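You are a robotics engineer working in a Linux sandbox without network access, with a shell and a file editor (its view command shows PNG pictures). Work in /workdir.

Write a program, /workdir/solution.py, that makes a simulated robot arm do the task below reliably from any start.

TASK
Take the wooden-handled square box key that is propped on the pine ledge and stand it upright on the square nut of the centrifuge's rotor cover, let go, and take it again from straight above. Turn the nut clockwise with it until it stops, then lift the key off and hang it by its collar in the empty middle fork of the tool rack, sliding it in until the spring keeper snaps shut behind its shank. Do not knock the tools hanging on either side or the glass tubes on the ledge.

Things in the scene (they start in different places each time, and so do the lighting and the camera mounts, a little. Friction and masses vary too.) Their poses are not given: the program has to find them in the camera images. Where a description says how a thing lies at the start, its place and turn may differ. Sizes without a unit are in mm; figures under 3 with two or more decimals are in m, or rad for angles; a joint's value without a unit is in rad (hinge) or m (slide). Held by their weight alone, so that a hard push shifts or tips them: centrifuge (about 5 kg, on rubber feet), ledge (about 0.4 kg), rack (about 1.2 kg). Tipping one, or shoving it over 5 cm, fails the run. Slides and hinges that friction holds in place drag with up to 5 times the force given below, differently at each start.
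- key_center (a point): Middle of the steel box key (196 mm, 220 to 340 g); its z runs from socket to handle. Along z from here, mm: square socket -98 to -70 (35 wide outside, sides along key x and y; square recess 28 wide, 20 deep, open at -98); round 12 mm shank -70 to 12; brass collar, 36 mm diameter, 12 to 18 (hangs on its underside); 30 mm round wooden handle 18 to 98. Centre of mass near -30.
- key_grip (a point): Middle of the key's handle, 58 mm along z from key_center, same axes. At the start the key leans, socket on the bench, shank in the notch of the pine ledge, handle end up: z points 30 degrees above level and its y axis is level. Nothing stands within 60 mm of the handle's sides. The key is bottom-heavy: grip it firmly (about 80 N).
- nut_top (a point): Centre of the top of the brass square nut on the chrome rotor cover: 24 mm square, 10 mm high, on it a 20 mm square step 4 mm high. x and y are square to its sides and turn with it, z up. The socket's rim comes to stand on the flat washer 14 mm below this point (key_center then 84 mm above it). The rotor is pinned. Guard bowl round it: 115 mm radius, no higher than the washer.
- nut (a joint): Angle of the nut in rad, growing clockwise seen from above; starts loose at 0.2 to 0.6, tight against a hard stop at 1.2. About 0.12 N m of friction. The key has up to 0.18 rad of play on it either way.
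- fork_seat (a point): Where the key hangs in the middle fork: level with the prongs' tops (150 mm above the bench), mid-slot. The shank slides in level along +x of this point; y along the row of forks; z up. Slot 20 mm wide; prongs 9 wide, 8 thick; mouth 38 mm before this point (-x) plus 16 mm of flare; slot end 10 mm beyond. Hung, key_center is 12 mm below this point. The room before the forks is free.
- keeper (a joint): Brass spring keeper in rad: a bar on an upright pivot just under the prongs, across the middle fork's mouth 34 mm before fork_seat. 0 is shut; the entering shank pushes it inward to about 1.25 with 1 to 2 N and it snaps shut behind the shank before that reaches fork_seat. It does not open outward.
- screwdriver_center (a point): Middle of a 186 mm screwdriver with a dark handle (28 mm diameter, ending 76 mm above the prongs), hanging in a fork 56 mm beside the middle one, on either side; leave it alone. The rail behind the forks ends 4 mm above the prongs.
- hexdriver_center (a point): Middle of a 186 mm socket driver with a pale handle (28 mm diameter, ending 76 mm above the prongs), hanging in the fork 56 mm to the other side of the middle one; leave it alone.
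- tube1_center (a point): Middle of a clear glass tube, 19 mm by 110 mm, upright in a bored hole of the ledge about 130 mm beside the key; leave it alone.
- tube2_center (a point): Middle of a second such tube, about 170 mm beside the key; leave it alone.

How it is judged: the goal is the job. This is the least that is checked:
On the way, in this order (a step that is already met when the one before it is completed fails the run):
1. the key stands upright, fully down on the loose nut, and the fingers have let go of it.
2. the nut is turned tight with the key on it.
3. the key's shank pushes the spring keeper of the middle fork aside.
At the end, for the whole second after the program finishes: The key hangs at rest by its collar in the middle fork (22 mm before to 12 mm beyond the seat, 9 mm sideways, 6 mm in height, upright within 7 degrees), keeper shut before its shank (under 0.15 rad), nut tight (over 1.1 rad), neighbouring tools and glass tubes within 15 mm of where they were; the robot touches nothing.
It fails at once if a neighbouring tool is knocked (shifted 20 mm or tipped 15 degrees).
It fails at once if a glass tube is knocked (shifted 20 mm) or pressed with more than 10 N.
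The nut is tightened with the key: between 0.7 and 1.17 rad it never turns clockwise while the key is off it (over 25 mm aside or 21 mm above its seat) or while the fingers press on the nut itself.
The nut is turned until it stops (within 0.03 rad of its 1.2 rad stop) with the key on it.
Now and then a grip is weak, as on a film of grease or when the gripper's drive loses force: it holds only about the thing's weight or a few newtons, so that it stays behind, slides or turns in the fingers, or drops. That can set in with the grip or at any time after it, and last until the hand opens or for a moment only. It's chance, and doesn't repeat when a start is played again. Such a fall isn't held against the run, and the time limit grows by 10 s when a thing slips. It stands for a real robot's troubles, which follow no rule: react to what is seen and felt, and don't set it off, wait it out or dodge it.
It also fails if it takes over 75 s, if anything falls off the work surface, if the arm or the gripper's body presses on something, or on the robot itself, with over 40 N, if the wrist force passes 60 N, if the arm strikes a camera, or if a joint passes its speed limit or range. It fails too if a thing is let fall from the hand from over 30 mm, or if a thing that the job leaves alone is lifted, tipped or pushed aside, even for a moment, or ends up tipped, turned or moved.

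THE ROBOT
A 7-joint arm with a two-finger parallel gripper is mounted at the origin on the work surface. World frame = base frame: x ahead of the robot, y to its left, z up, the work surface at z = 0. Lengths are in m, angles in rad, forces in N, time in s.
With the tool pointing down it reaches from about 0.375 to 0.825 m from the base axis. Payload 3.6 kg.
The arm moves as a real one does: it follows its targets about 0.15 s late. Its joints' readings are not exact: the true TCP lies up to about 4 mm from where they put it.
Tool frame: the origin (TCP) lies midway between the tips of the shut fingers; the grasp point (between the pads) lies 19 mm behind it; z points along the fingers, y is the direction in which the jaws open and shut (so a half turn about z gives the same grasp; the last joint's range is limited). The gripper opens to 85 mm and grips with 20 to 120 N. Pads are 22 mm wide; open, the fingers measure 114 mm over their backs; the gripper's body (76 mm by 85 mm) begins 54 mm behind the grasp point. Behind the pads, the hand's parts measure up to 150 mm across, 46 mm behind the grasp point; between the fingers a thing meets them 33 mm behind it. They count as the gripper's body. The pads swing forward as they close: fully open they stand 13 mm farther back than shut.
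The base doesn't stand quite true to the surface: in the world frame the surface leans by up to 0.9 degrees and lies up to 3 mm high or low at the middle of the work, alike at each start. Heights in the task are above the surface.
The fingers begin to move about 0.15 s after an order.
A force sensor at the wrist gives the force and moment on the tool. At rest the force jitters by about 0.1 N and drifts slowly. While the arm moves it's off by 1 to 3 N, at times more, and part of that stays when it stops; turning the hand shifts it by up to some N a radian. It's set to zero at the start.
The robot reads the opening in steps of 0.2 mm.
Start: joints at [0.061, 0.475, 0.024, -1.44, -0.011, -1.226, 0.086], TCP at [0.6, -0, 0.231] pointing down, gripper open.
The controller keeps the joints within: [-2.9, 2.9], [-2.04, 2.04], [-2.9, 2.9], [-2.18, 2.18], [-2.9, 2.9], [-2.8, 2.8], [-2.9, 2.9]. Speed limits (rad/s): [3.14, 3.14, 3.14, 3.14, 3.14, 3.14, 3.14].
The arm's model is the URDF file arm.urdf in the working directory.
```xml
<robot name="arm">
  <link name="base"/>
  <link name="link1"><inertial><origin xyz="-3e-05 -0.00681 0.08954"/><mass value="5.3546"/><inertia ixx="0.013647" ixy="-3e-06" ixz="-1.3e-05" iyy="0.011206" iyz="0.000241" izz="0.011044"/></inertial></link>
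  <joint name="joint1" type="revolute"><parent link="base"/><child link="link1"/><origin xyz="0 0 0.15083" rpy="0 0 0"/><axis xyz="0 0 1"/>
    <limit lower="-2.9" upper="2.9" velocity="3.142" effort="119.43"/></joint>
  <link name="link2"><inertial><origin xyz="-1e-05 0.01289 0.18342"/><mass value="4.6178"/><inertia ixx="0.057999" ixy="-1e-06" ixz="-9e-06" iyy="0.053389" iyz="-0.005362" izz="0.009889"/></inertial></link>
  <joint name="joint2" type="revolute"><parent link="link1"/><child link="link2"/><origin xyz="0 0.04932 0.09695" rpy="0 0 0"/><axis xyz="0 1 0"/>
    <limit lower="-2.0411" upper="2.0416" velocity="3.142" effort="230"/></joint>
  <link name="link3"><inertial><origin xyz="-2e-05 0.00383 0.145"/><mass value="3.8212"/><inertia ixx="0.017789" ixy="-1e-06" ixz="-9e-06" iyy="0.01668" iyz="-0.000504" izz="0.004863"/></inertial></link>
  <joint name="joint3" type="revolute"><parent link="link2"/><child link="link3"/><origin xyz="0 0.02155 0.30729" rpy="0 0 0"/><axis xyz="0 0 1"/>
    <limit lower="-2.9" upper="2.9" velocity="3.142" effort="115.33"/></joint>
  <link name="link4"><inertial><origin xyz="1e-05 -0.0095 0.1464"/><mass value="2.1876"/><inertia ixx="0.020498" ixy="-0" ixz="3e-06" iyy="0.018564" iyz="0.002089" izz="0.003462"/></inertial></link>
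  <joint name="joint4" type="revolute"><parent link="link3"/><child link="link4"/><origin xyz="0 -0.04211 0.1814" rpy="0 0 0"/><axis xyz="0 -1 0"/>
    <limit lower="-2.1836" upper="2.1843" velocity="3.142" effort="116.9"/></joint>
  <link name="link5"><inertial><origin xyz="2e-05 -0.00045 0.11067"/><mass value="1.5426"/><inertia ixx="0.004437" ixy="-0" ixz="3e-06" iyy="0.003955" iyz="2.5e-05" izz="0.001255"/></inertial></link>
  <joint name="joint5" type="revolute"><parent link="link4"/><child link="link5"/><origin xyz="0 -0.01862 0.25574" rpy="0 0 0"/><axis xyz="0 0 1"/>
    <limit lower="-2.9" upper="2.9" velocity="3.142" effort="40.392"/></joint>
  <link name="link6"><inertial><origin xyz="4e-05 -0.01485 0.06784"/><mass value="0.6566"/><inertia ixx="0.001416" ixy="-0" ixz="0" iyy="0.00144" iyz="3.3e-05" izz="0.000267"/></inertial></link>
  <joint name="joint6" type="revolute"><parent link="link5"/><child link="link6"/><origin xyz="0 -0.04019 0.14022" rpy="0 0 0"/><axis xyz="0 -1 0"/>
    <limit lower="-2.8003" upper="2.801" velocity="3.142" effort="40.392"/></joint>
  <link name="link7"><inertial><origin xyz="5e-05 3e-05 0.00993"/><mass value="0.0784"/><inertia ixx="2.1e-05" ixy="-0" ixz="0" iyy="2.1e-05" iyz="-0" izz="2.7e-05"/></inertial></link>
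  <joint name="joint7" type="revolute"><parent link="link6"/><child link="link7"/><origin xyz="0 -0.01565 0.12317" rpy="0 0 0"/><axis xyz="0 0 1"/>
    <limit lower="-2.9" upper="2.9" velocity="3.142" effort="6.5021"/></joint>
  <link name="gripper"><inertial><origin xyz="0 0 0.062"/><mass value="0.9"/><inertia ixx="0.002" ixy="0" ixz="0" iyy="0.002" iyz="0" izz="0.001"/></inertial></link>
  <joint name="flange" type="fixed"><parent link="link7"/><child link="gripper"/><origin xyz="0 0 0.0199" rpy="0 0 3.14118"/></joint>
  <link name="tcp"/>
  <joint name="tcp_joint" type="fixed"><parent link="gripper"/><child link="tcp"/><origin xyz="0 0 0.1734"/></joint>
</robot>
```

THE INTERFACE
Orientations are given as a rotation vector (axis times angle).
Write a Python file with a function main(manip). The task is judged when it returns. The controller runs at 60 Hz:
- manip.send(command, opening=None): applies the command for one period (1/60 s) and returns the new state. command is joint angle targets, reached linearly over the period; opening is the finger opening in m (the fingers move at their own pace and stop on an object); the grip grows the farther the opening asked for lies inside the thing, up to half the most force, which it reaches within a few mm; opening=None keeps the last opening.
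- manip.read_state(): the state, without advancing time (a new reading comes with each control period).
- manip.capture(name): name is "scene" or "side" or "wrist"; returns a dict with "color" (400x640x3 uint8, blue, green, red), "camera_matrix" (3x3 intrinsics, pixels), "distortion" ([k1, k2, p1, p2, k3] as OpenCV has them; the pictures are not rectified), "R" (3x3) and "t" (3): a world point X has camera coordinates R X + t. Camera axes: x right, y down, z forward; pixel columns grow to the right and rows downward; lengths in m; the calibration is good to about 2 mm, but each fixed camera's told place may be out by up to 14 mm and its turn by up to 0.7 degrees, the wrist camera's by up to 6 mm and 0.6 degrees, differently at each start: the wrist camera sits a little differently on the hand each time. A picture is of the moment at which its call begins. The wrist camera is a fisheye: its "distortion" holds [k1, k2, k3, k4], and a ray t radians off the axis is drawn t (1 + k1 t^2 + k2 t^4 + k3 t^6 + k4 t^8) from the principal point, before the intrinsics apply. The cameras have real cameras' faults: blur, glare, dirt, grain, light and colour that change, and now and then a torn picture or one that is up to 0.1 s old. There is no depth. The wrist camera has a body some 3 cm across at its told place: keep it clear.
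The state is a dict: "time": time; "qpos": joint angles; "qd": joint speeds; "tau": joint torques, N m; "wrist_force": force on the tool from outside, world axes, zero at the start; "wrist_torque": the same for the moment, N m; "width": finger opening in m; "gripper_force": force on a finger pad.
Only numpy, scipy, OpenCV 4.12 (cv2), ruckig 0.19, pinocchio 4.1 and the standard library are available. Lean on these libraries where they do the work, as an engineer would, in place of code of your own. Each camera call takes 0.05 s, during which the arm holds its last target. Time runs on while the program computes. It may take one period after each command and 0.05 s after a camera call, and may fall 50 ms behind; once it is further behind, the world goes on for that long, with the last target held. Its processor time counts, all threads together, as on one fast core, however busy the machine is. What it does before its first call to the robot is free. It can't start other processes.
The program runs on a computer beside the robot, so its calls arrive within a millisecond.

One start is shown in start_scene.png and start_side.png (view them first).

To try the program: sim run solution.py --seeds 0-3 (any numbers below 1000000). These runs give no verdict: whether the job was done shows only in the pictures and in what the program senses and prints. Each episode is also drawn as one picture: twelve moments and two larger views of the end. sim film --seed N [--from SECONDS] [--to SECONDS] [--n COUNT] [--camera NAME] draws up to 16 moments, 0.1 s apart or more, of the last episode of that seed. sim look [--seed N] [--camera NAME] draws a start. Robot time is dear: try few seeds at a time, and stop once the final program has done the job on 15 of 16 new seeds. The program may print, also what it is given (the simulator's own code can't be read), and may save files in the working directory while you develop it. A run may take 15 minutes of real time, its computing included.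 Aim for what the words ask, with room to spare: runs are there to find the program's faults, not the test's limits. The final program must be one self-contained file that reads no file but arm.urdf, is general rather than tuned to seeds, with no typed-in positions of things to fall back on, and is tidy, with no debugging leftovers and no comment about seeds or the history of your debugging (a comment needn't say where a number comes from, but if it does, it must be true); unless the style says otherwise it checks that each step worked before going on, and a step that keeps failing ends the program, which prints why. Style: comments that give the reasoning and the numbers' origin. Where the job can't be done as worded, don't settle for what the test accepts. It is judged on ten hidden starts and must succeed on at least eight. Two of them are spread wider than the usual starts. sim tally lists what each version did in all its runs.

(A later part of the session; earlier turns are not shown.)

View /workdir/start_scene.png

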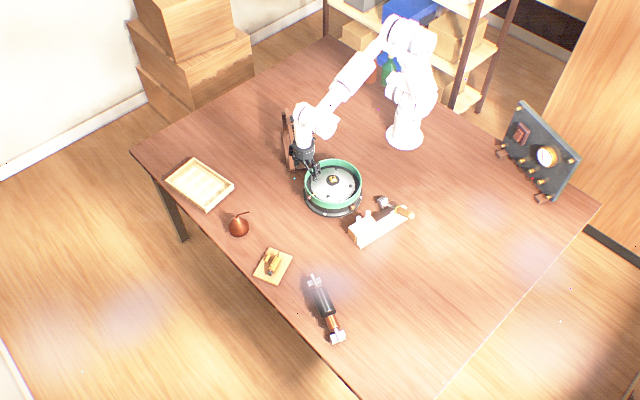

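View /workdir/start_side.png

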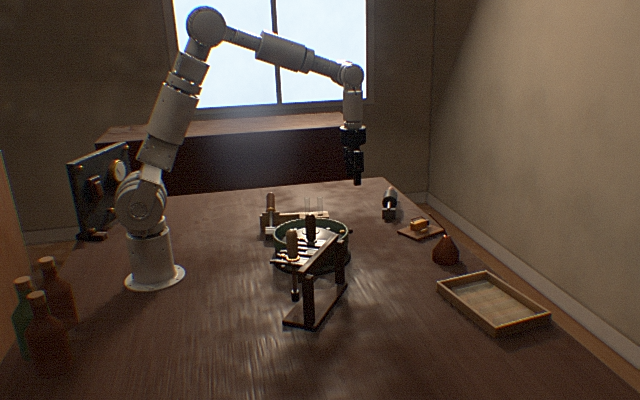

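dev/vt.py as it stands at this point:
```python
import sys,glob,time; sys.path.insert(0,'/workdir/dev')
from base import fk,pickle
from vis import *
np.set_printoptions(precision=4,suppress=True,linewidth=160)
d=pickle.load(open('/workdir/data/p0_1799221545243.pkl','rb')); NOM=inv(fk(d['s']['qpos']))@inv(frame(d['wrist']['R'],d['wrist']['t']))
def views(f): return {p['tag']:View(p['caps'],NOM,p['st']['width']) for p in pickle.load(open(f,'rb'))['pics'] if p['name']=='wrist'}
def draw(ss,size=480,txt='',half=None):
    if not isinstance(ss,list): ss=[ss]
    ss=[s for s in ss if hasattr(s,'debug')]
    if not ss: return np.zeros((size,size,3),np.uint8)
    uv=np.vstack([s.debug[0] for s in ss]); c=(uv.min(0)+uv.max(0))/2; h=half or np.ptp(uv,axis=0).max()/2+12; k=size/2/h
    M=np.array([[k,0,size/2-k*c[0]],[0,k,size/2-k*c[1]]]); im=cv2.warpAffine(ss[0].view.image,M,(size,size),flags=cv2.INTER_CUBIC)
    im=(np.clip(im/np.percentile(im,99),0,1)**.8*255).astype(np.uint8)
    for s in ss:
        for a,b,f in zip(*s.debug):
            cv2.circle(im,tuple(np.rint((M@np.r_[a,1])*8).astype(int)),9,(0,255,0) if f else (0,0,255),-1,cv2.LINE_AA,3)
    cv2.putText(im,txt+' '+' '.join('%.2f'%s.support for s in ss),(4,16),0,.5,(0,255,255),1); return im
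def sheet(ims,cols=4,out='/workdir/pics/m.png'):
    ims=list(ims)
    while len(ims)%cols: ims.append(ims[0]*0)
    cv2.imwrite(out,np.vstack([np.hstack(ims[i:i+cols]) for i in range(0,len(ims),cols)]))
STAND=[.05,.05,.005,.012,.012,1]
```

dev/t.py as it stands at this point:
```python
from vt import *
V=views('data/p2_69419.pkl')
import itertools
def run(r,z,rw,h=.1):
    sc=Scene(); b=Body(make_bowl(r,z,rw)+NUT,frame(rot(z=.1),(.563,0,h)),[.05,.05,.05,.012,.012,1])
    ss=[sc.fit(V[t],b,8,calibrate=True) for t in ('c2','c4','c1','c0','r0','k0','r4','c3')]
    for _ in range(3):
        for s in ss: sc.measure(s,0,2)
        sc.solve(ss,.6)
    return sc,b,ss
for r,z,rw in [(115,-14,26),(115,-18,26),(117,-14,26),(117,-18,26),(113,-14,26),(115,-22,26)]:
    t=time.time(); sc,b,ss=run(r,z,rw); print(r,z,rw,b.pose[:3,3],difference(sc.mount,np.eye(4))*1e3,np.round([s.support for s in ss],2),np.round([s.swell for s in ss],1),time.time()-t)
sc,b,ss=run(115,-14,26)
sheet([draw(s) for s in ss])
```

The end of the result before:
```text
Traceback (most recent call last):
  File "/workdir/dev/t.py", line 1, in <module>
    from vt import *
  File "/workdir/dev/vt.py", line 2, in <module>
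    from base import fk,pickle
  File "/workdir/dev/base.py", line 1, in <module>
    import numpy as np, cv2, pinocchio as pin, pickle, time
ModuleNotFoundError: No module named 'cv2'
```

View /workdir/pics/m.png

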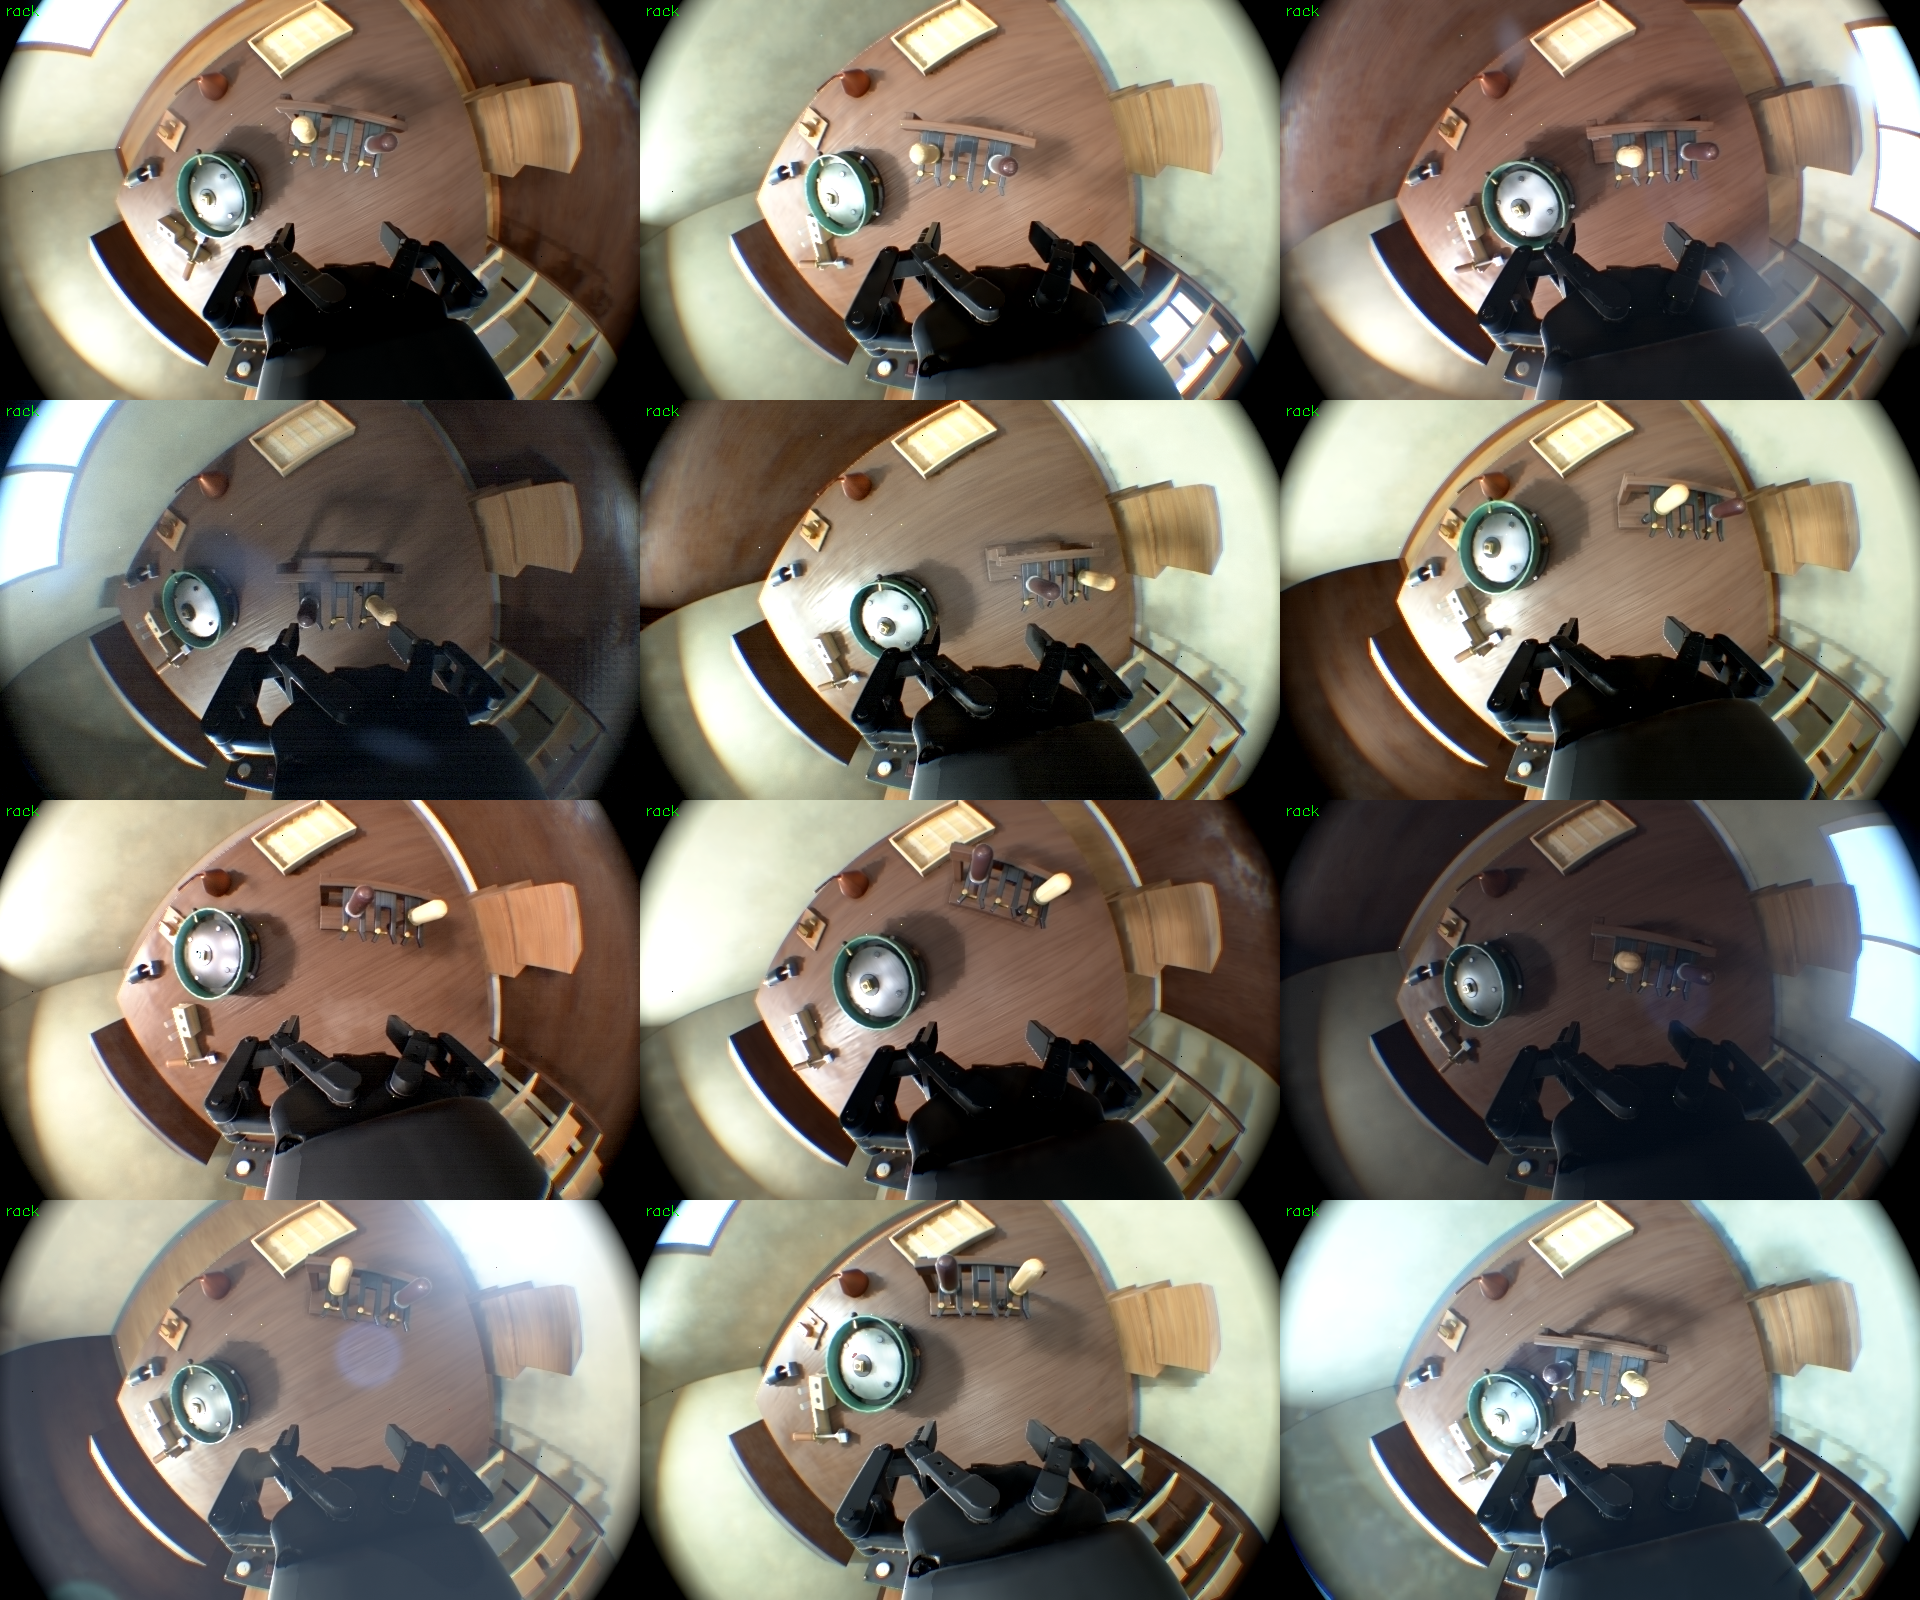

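```bash
cd /workdir; cat > dev/t.py <<'E'
from vt import *
V=views('data/p2_69419.pkl')
def run(shape,h):
    sc=Scene(); b=Body(shape,frame(rot(z=.1),(.563,0,h)),[.05,.05,.05,.012,.012,1])
    ss=[sc.fit(V[t],b,8,calibrate=True) for t in ('c2','c4','c1','c0','r0','k0','r4','c3')]
    for _ in range(3):
        for s in ss: sc.measure(s,0,2)
        sc.solve(ss,.6)
    return sc,b,ss
for r in (111,113,115,117,119):
    t=time.time(); sc,b,ss=run([lathe([(r,0)],'green',sides=48)],.09); print(r,b.pose[:3,3],difference(sc.mount,np.eye(4))*1e3,np.round([s.support for s in ss],2),np.round([s.swell for s in ss],1),time.time()-t)
sc,b,ss=run([lathe([(115,0)],'green',sides=48)],.09)
sheet([draw(s) for s in ss])
E
export OMP_NUM_THREADS=1; python3 dev/t.py
```

View /workdir/pics/m.png

```text
111 [ 0.5582 -0.0058  0.0881] [ 2.5055 -4.1588 -0.3204 -3.3611  7.6987 11.8908] [0.98 0.93 0.96 0.94 0.86 0.64 0.84 0.99] [-0.  -0.3 -0.1 -0.2 -0.2  0.2 -0.1 -0. ] 0.07952642440795898
113 [ 0.558  -0.0053  0.0871] [ 1.4247 -3.6863  0.9948  0.0373  8.0733 11.9418] [0.86 0.8  0.48 0.42 0.87 0.59 0.8  0.98] [ 0.1 -0.2 -1.1 -1.2 -0.2 -0.2 -0.2 -0.1] 0.07598376274108887
115 [ 0.5589 -0.0045  0.0878] [ 3.2027 -4.3713  0.0565  6.8932  5.5565  6.7709] [0.85 0.68 0.7  0.64 0.84 0.51 0.58 0.98] [ 0.4 -0.5 -0.5 -0.4 -0.3 -0.2 -0.2 -0. ] 0.07547378540039062
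117 [ 0.5586 -0.0072  0.0821] [ 5.984  -6.8276  0.919  -3.2604 -4.9704  7.5932] [0.67 0.86 0.68 0.65 0.66 0.53 0.64 0.97] [ 0.7 -0.1 -0.5 -0.2 -0.1 -0.4 -0.4 -0.1] 0.07467985153198242
119 [ 0.5561 -0.0052  0.0788] [ 3.0725 -6.4949  2.5721 -5.8638 -2.5095 10.7045] [0.9  0.67 0.71 0.84 0.65 0.5  0.73 0.95] [ 0.4 -0.3 -0.3 -0.  -0.3 -0.  -0.2 -0.2] 0.07468652725219727
```

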